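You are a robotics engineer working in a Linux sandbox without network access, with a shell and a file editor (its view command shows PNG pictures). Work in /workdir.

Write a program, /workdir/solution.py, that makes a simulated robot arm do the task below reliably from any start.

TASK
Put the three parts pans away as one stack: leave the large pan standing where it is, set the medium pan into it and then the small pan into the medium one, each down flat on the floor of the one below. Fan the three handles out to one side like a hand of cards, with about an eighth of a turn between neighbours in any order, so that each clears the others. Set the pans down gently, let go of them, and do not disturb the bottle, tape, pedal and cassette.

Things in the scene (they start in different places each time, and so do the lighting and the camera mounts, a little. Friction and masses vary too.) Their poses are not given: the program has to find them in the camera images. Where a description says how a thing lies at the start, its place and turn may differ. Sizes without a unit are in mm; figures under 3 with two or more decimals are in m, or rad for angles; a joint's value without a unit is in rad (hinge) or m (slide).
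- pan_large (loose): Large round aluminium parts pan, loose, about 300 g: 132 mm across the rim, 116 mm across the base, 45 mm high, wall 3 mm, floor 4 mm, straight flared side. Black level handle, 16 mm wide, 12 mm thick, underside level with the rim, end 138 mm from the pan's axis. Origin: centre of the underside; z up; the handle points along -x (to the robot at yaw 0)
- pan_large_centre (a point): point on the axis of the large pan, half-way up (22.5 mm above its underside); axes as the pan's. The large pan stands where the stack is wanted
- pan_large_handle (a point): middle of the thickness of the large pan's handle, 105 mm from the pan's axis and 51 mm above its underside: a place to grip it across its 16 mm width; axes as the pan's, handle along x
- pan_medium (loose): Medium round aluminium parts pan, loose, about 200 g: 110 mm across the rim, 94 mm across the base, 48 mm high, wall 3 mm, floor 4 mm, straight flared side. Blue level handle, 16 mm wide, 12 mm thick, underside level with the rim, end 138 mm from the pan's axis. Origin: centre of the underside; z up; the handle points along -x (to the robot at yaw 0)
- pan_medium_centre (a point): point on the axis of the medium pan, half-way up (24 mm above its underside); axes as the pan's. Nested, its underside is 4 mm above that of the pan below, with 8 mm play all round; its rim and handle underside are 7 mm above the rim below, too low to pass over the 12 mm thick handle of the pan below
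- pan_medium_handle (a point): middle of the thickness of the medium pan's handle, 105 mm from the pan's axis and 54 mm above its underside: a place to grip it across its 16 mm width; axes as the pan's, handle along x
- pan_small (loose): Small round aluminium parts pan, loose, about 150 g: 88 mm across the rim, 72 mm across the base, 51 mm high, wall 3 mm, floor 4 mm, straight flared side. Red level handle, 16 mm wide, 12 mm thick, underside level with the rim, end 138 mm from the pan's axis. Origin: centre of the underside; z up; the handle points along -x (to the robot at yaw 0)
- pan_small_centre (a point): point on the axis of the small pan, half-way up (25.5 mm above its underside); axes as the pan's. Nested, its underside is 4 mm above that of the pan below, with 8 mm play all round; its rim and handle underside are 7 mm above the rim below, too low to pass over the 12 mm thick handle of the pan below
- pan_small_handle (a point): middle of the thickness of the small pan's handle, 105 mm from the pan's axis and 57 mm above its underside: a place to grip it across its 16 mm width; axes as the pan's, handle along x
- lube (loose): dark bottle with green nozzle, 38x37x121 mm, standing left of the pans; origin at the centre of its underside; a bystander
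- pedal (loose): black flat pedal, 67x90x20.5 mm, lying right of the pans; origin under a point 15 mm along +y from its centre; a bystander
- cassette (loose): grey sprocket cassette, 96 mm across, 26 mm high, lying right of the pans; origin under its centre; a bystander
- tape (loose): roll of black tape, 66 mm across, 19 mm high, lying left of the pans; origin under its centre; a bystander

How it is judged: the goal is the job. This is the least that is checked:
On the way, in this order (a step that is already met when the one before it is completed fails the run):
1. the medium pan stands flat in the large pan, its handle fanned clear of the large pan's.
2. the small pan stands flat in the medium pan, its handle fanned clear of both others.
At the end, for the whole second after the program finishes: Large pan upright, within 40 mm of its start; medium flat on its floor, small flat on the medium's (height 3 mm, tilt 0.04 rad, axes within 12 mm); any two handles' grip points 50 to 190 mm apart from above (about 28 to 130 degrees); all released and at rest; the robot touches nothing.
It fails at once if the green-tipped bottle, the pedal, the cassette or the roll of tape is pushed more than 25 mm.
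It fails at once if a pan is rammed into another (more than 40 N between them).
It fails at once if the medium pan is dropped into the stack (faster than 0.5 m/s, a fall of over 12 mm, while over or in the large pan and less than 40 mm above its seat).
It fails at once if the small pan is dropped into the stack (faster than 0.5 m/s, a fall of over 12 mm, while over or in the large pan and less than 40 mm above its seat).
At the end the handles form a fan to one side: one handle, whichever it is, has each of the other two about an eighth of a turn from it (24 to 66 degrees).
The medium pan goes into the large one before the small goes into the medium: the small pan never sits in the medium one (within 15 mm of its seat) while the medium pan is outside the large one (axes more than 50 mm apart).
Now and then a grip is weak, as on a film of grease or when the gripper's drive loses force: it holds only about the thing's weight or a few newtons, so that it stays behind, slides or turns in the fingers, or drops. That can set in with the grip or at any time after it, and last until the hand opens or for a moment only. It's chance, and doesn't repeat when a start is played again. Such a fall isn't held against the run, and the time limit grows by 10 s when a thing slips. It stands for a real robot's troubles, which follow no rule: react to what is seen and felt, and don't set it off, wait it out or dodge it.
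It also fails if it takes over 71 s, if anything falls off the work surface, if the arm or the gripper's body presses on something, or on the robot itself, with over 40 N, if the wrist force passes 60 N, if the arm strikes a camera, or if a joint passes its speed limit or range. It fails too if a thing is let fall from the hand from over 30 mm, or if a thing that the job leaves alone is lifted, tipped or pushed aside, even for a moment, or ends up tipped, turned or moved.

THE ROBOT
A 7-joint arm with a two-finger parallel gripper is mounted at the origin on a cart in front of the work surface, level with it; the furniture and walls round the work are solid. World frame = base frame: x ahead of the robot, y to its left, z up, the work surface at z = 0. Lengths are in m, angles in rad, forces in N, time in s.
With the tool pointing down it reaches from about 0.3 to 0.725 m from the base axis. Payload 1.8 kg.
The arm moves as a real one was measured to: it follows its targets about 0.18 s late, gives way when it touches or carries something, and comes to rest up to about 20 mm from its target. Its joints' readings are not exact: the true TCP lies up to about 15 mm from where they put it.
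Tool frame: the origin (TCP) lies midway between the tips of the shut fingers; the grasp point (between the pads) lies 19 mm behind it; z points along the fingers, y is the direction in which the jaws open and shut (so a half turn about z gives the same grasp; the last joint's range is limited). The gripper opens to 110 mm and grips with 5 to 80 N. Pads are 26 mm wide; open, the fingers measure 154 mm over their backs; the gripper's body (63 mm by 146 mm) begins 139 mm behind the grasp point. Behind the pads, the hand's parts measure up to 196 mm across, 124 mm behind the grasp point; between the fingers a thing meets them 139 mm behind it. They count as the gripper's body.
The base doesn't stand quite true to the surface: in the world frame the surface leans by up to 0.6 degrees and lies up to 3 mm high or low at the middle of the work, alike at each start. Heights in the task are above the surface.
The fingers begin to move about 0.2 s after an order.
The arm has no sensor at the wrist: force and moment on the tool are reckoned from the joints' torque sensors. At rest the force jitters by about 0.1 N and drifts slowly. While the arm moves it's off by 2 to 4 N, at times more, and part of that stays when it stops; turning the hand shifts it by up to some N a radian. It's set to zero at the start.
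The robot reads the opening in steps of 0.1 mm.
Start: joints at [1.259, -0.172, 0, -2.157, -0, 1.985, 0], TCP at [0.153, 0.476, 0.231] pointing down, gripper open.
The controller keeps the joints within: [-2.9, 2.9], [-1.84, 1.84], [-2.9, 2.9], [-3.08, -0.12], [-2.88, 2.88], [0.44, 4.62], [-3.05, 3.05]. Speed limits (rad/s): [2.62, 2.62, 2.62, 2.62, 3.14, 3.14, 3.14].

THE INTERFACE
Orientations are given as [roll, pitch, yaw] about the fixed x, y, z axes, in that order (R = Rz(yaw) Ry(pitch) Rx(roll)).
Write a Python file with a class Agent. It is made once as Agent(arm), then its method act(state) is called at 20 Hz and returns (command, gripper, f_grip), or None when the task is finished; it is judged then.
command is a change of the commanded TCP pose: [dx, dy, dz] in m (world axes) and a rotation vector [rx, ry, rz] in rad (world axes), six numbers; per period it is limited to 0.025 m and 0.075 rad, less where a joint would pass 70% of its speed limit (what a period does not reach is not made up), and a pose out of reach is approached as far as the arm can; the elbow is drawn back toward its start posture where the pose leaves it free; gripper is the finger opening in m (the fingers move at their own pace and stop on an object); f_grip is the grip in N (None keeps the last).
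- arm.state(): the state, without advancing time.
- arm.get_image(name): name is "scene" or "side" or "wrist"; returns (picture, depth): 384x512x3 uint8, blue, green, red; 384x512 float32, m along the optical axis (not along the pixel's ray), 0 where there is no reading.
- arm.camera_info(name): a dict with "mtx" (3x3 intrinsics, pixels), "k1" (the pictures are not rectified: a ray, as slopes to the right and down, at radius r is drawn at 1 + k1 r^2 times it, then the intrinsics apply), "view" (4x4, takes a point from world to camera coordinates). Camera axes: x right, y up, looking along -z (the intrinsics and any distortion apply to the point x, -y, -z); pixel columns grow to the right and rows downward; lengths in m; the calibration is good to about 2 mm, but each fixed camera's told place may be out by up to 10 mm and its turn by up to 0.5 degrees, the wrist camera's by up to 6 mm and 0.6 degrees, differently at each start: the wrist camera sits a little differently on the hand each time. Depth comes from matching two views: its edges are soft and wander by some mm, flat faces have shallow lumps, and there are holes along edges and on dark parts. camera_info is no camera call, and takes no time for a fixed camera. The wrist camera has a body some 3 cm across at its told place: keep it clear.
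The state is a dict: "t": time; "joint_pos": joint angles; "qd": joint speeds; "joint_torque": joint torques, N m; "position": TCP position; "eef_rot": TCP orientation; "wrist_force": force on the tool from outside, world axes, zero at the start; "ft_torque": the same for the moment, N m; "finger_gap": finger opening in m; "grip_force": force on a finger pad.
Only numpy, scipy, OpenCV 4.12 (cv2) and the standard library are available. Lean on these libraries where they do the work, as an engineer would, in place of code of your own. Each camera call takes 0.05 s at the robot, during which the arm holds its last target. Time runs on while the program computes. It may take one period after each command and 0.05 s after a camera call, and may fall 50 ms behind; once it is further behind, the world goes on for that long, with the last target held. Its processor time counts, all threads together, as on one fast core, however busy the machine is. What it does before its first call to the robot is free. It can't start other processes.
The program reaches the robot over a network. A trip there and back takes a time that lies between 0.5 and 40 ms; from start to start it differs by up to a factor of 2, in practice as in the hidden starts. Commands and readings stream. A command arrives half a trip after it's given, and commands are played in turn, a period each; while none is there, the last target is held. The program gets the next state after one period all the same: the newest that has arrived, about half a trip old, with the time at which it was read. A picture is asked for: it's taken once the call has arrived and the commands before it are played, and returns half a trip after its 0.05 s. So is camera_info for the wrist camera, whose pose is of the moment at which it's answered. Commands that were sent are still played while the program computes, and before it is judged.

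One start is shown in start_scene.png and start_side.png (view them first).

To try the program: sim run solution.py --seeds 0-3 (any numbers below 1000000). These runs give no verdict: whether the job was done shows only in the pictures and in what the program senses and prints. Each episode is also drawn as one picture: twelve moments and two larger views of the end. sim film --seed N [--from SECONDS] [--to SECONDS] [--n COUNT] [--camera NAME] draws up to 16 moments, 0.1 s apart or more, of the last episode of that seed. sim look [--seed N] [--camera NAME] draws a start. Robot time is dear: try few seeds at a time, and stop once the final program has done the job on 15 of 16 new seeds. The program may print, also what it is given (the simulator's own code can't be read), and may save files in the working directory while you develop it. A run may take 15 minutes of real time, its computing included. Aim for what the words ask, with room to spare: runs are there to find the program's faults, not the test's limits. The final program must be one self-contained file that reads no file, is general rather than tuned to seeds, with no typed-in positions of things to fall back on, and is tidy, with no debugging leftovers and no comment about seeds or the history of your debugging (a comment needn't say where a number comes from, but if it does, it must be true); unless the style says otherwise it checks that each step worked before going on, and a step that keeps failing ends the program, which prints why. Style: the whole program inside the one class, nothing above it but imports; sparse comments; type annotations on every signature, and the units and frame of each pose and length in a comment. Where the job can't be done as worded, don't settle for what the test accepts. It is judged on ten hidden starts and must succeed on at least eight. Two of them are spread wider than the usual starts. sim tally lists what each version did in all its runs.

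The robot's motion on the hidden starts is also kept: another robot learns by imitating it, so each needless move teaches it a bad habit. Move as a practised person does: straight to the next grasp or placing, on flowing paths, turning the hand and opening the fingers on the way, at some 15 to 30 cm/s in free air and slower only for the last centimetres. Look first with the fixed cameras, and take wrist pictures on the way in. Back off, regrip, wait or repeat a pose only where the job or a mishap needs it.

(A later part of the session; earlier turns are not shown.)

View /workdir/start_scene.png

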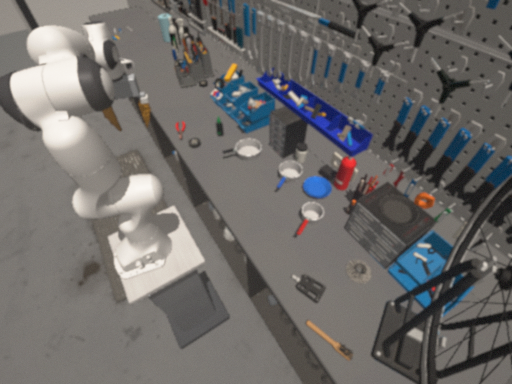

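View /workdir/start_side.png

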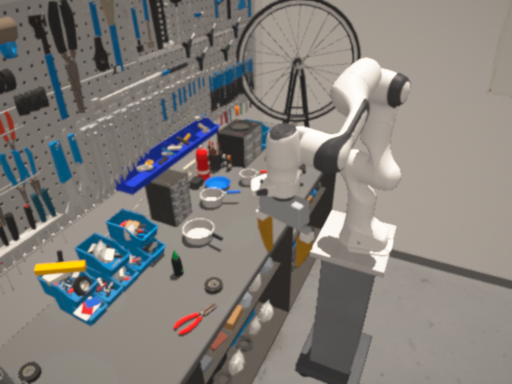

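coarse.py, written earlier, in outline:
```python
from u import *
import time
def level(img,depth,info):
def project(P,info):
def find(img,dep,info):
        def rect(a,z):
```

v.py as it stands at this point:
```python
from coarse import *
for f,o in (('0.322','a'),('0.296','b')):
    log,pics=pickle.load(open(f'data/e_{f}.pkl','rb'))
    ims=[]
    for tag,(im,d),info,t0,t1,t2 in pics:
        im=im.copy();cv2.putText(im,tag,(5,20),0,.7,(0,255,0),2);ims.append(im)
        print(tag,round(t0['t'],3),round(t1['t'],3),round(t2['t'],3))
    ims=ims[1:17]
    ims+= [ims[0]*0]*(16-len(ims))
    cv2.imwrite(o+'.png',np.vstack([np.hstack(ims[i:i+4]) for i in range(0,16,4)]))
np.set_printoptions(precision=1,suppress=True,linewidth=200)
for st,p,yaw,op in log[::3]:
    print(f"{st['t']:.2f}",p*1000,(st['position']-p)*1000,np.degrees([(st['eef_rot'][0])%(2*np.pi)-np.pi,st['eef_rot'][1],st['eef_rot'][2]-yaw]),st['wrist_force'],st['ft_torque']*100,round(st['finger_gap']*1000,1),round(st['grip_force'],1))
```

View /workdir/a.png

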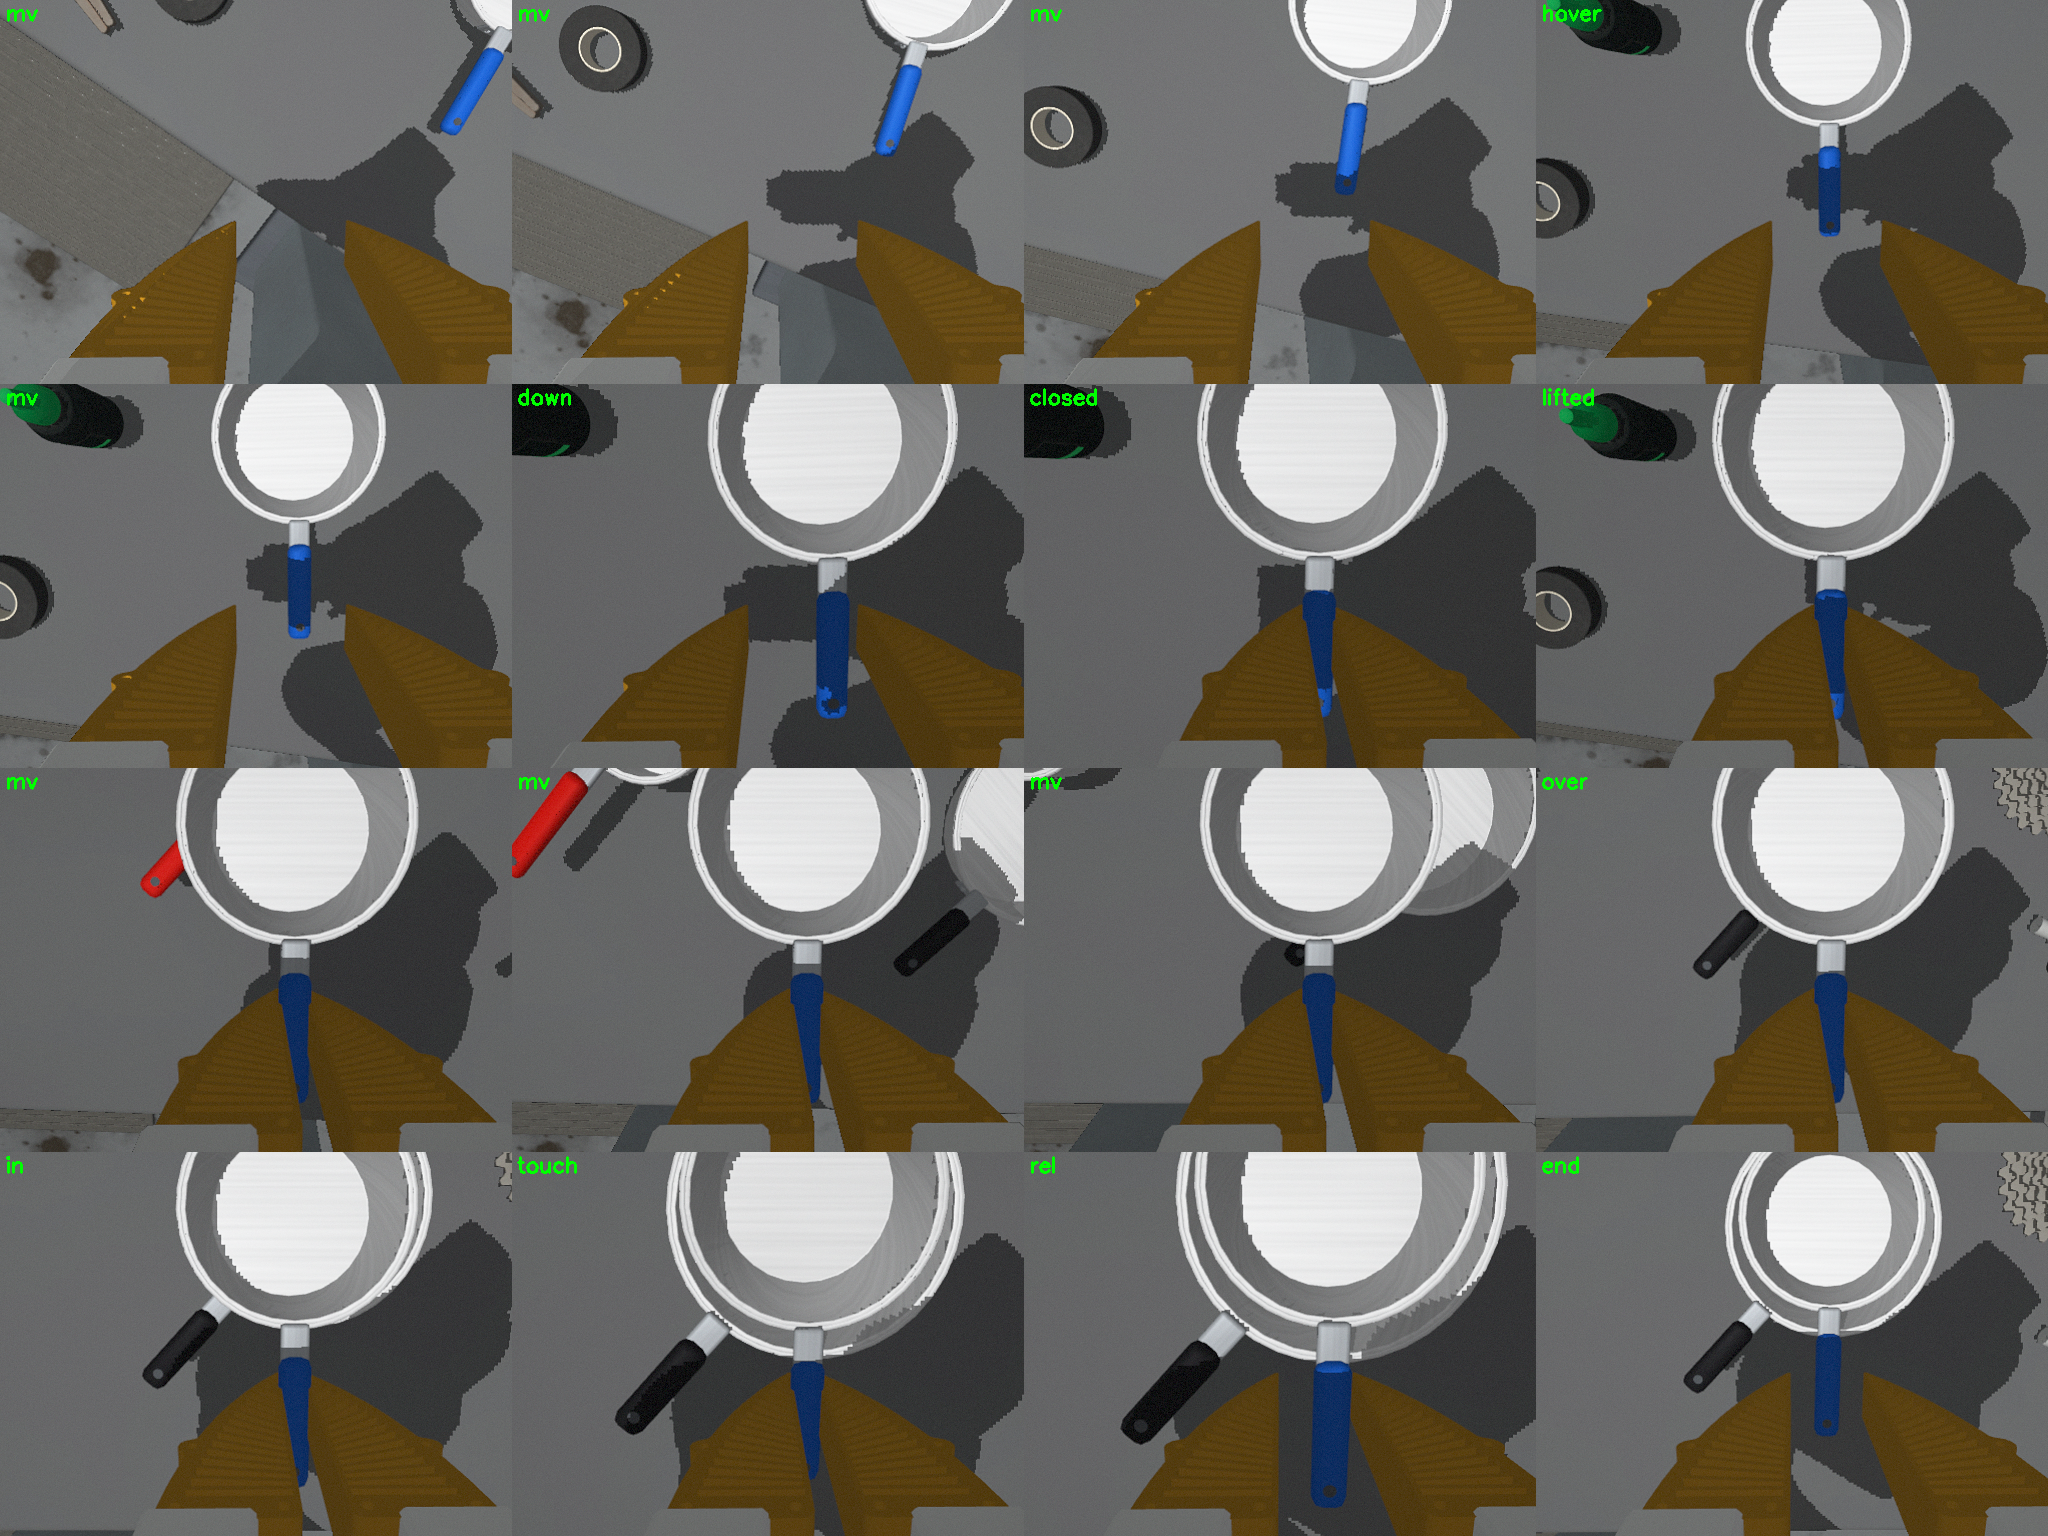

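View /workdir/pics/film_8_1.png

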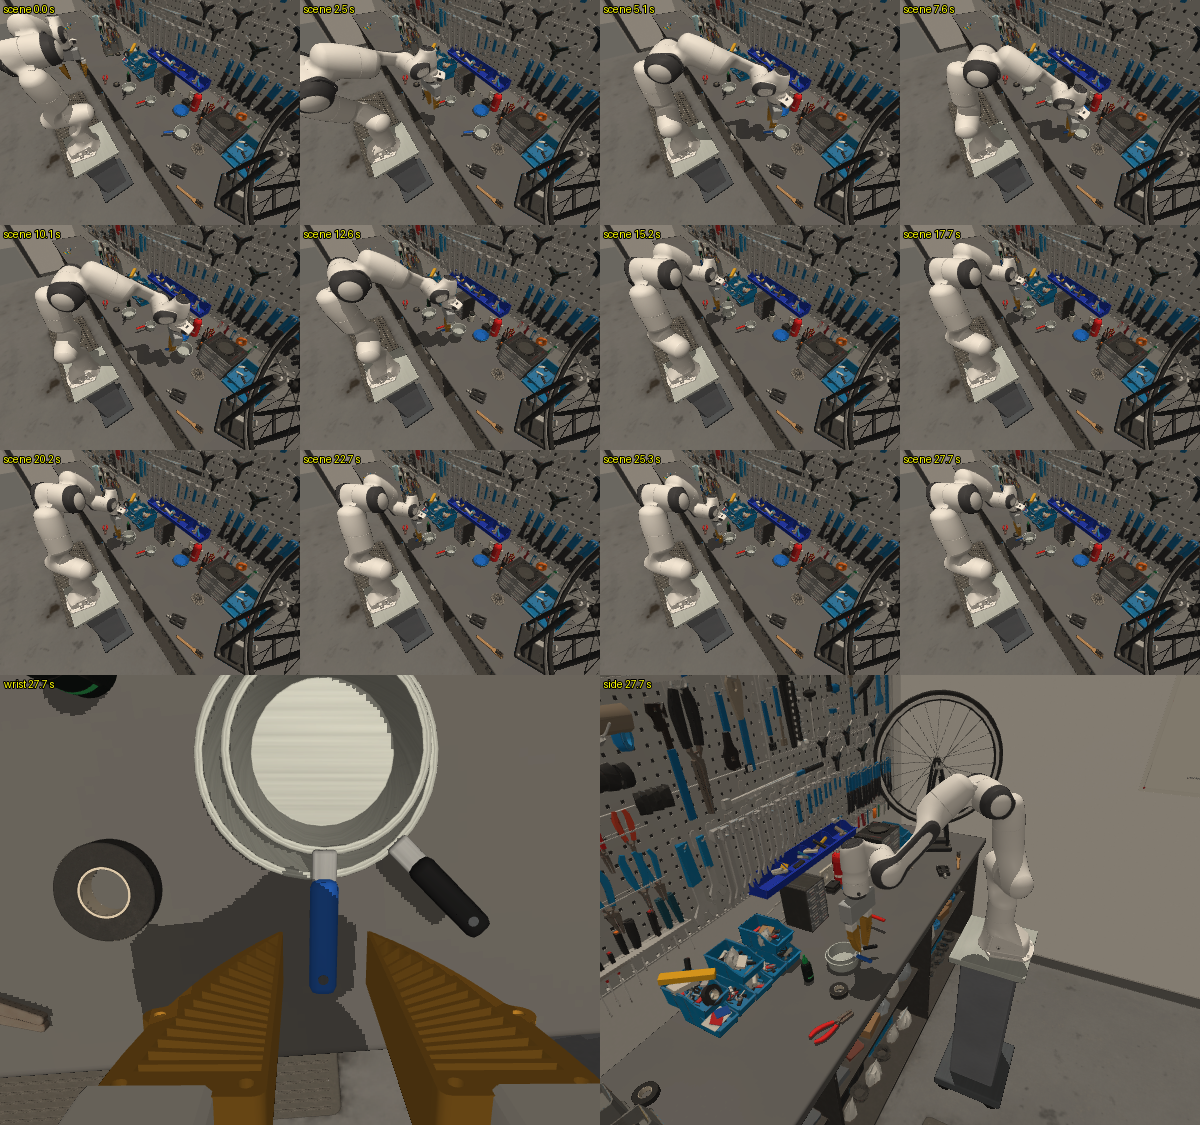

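```bash
cd /workdir; cat > v.py <<'E'
from coarse import *
log,pics=pickle.load(open(f'data/e_0.322.pkl','rb'))
ims=[]
for k in (0,3,4,8,10,11,13,14,16):
    tag,(im,d),info,t0,t1,t2=pics[k]
    P=cloud(d,info)
    lo=t2['position'][2]-.13 if k in(8,10,11) else -.01
    z=cv2.applyColorMap(np.clip((P[...,2]-lo)/(.16 if k in(8,10,11) else .09)*255,0,255).astype(np.uint8),cv2.COLORMAP_TURBO);z[d==0]=0
    e=cv2.Canny(im,60,120); z[e>0]=255
    if k==0: z=cv2.applyColorMap(np.clip((d-.1)/.16*255,0,255).astype(np.uint8),cv2.COLORMAP_TURBO);z[d==0]=0;z[e>0]=255
    ims.append(z)
cv2.imwrite('a.png',np.vstack([np.hstack(ims[i:i+3]) for i in range(0,9,3)]))
cv2.imwrite('b.png',np.vstack([cv2.resize(pics[k][1][0][0:260,130:480],None,fx=3,fy=3,interpolation=cv2.INTER_CUBIC) for k in (14,0)]))
from scipy.spatial.transform import Rotation as Ro
np.set_printoptions(precision=4,suppress=True)
for tag,_,info,t0,t1,t2 in pics:
    T=np.eye(4);T[:3,:3]=Ro.from_euler('xyz',t2['eef_rot']).as_matrix();T[:3,3]=t2['position']
    X=np.linalg.inv(T)@np.linalg.inv(info['view']); print(tag,X[:3,3],Ro.from_matrix(X[:3,:3]).as_rotvec(), t2['position'],t2['wrist_force'],t2['ft_torque'])
E
python3 v.py
```

View /workdir/a.png

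View /workdir/b.png

```text
start [ 0.081  -0.0163 -0.2198] [2.0909 2.0912 0.2577] [0.1534 0.4758 0.2292] [-0.0061 -0.2295  0.1149] [-0.0141  0.0203 -0.0061]
mv [ 0.081  -0.0163 -0.2198] [2.0909 2.0912 0.2577] [0.3572 0.3647 0.1722] [ 3.1623 -1.6732 -0.8184] [-0.3312 -0.5497 -0.1027]
mv [ 0.081  -0.0163 -0.2198] [2.0909 2.0912 0.2577] [0.4111 0.3365 0.1589] [ 4.1779 -2.8306 -0.4285] [-0.4831 -0.7209 -0.1676]
mv [ 0.081  -0.0163 -0.2198] [2.0909 2.0911 0.2577] [0.452  0.3158 0.1475] [ 4.2281 -3.5813 -0.342 ] [-0.5778 -0.7432 -0.1761]
hover [ 0.081  -0.0163 -0.2198] [2.0909 2.0912 0.2577] [0.4831 0.3029 0.1384] [ 3.8514 -4.3437 -0.5995] [-0.7337 -0.6959 -0.1901]
mv [ 0.081  -0.0163 -0.2198] [2.0909 2.0912 0.2577] [0.4899 0.3075 0.1127] [ 4.5529 -4.2362  0.298 ] [-0.6865 -0.7993 -0.2255]
down [ 0.081  -0.0163 -0.2198] [2.0909 2.0912 0.2577] [0.4932 0.3115 0.0338] [ 4.828  -4.2596 -0.4   ] [-0.6667 -0.8613 -0.2191]
closed [ 0.081  -0.0163 -0.2198] [2.0909 2.0912 0.2577] [0.4933 0.3126 0.0337] [ 5.3722 -4.4151  0.6352] [-0.8434 -0.9931 -0.2618]
lifted [ 0.081  -0.0163 -0.2198] [2.0909 2.0912 0.2577] [0.4953 0.3183 0.119 ] [ 4.9166 -4.274  -2.3153] [-0.8015 -0.6595 -0.2483]
mv [ 0.081  -0.0163 -0.2198] [2.0909 2.0912 0.2577] [ 0.4686 -0.0706  0.1202] [ 5.9326 -5.4287 -1.9719] [-0.9379 -0.8934 -0.3021]
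mv [ 0.081  -0.0163 -0.2198] [2.0909 2.0912 0.2577] [ 0.4529 -0.1607  0.1212] [ 4.0988 -3.9428 -2.9537] [-0.7793 -0.5367 -0.2511]
mv [ 0.081  -0.0163 -0.2198] [2.0909 2.0912 0.2577] [ 0.4471 -0.2425  0.1231] [ 5.4973 -5.1733 -3.1153] [-0.9954 -0.7417 -0.3418]
over [ 0.081  -0.0163 -0.2198] [2.0909 2.0912 0.2577] [ 0.4506 -0.3018  0.1186] [ 4.3638 -5.8212 -2.571 ] [-1.0507 -0.4951 -0.2798]
in [ 0.081  -0.0163 -0.2198] [2.0909 2.0912 0.2577] [ 0.4547 -0.301   0.0753] [ 5.22   -4.7872 -2.1353] [-0.9267 -0.7393 -0.3195]
touch [ 0.081  -0.0163 -0.2198] [2.0909 2.0912 0.2577] [ 0.4607 -0.3059  0.0284] [ 2.7026 -5.0611  8.6899] [-0.7943 -0.4498 -0.2803]
rel [ 0.081  -0.0163 -0.2198] [2.0909 2.0912 0.2577] [ 0.4572 -0.3017  0.0112] [ 4.0201 -4.5586  0.328 ] [-0.8269 -0.6921 -0.2562]
end [ 0.081  -0.0163 -0.2198] [2.0909 2.0911 0.2577] [ 0.4649 -0.305   0.0997] [ 4.6539 -6.1074 -0.6798] [-1.0941 -0.6732 -0.3159]
```

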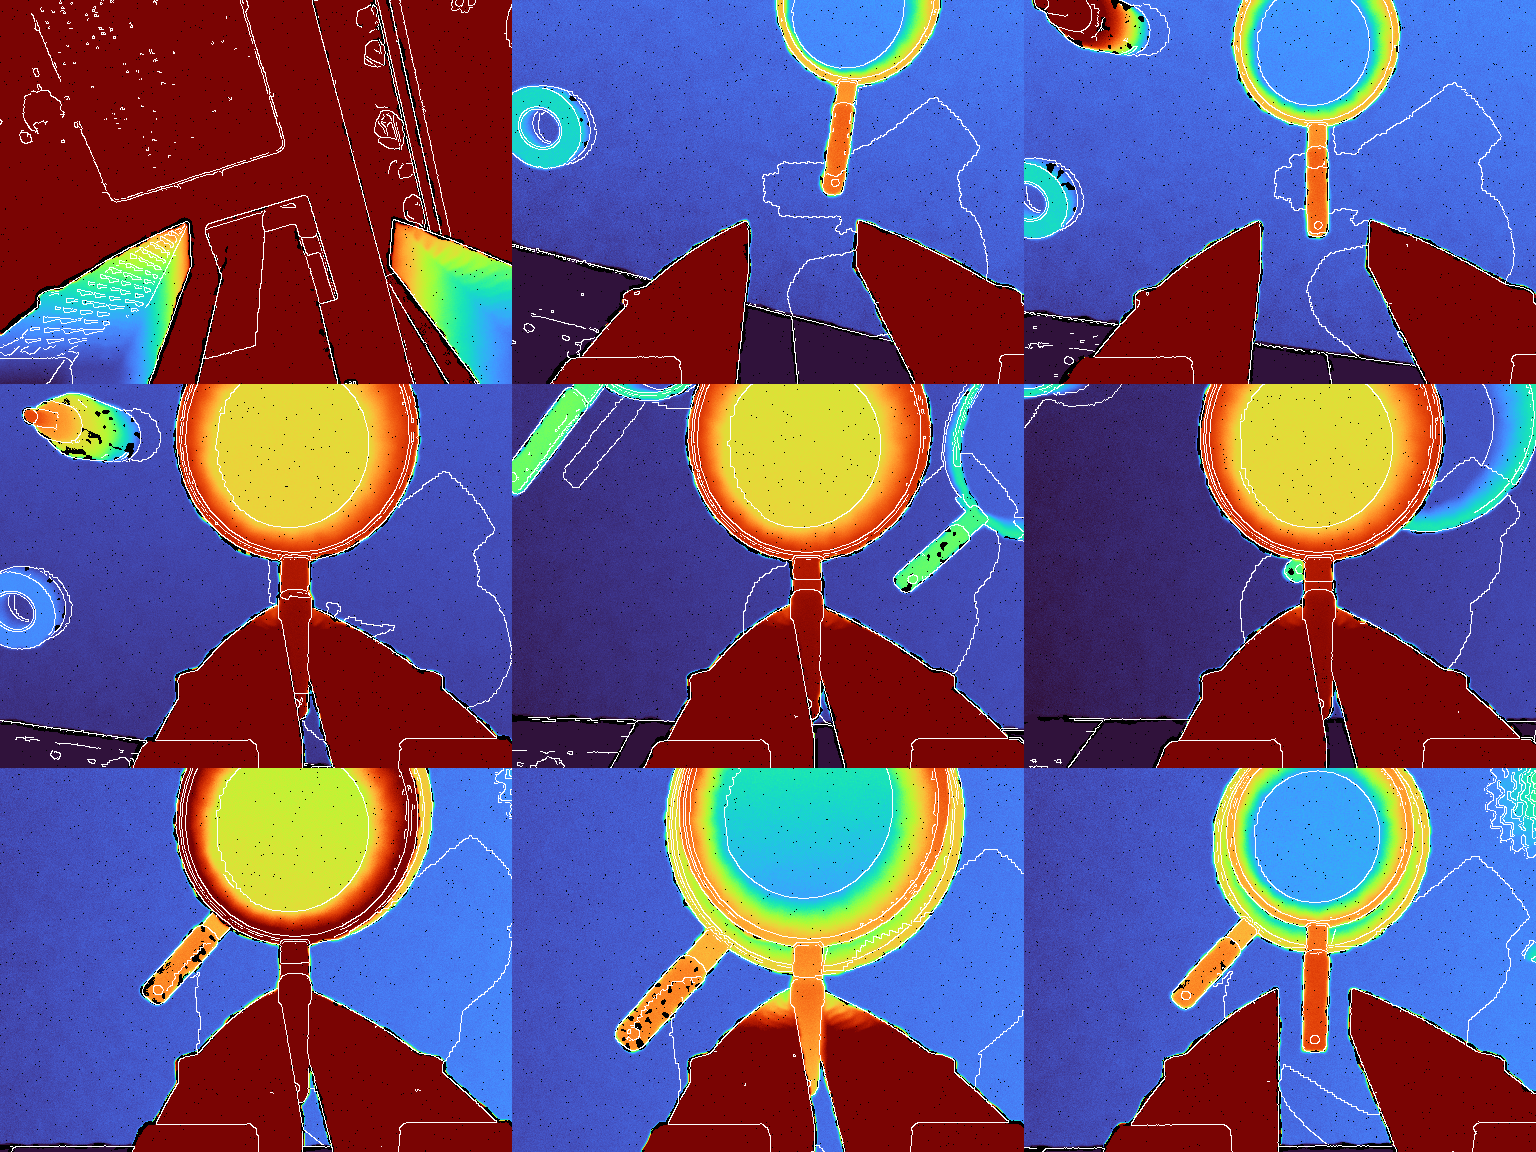

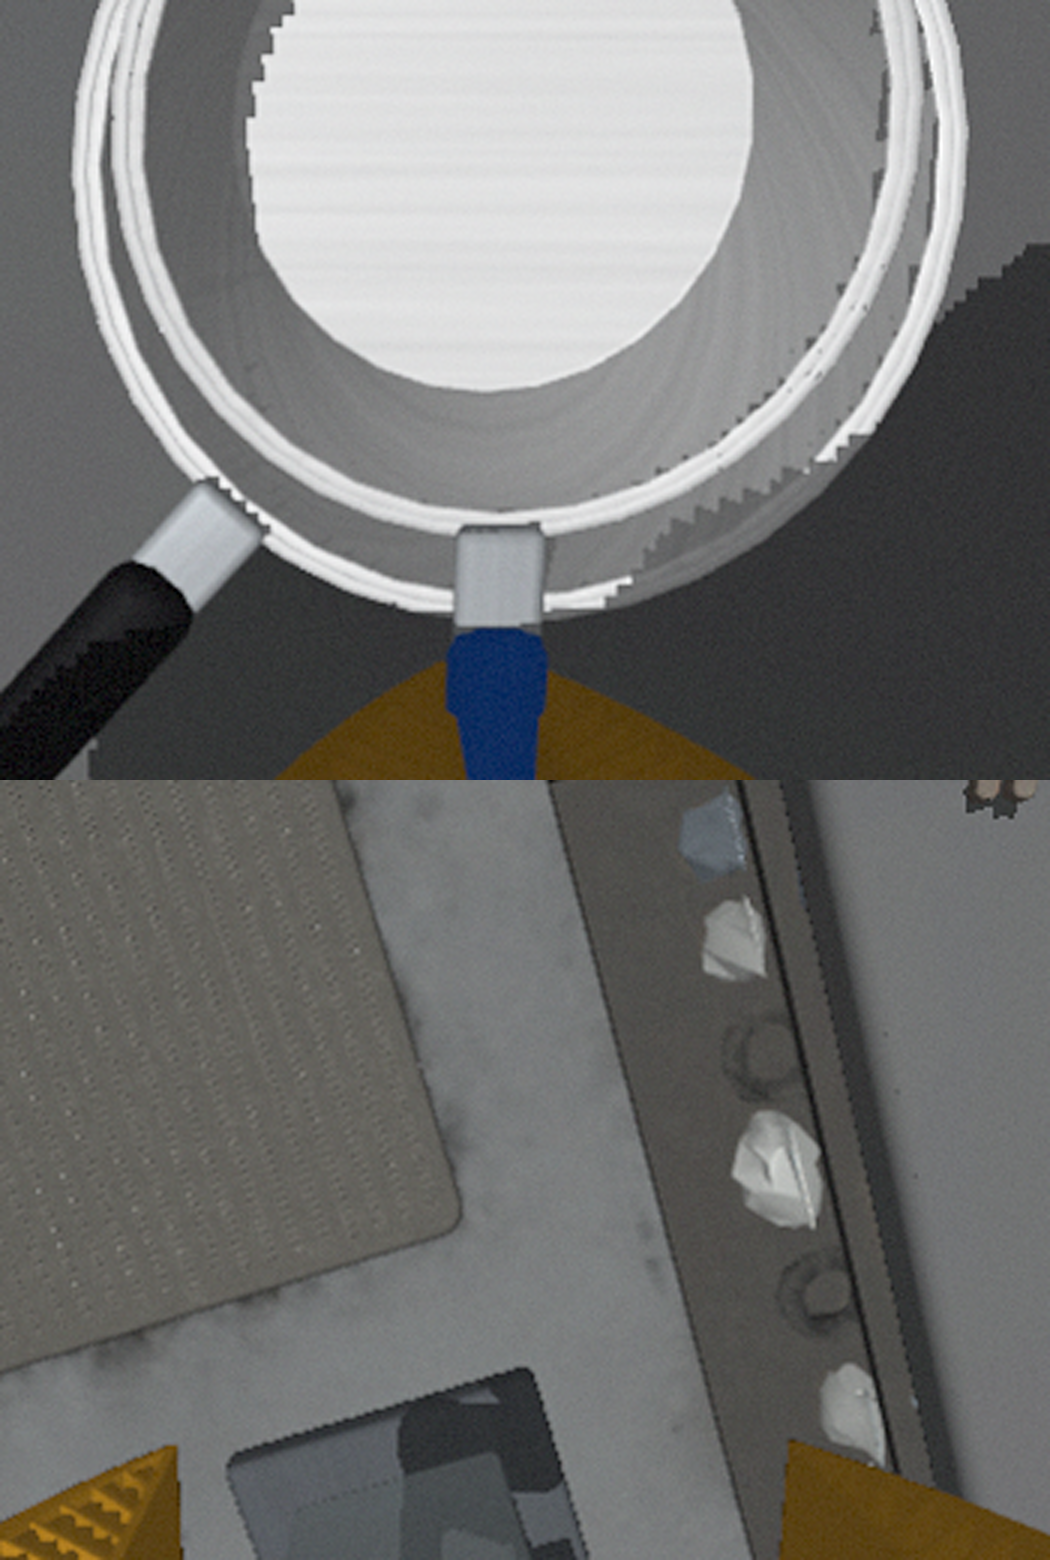

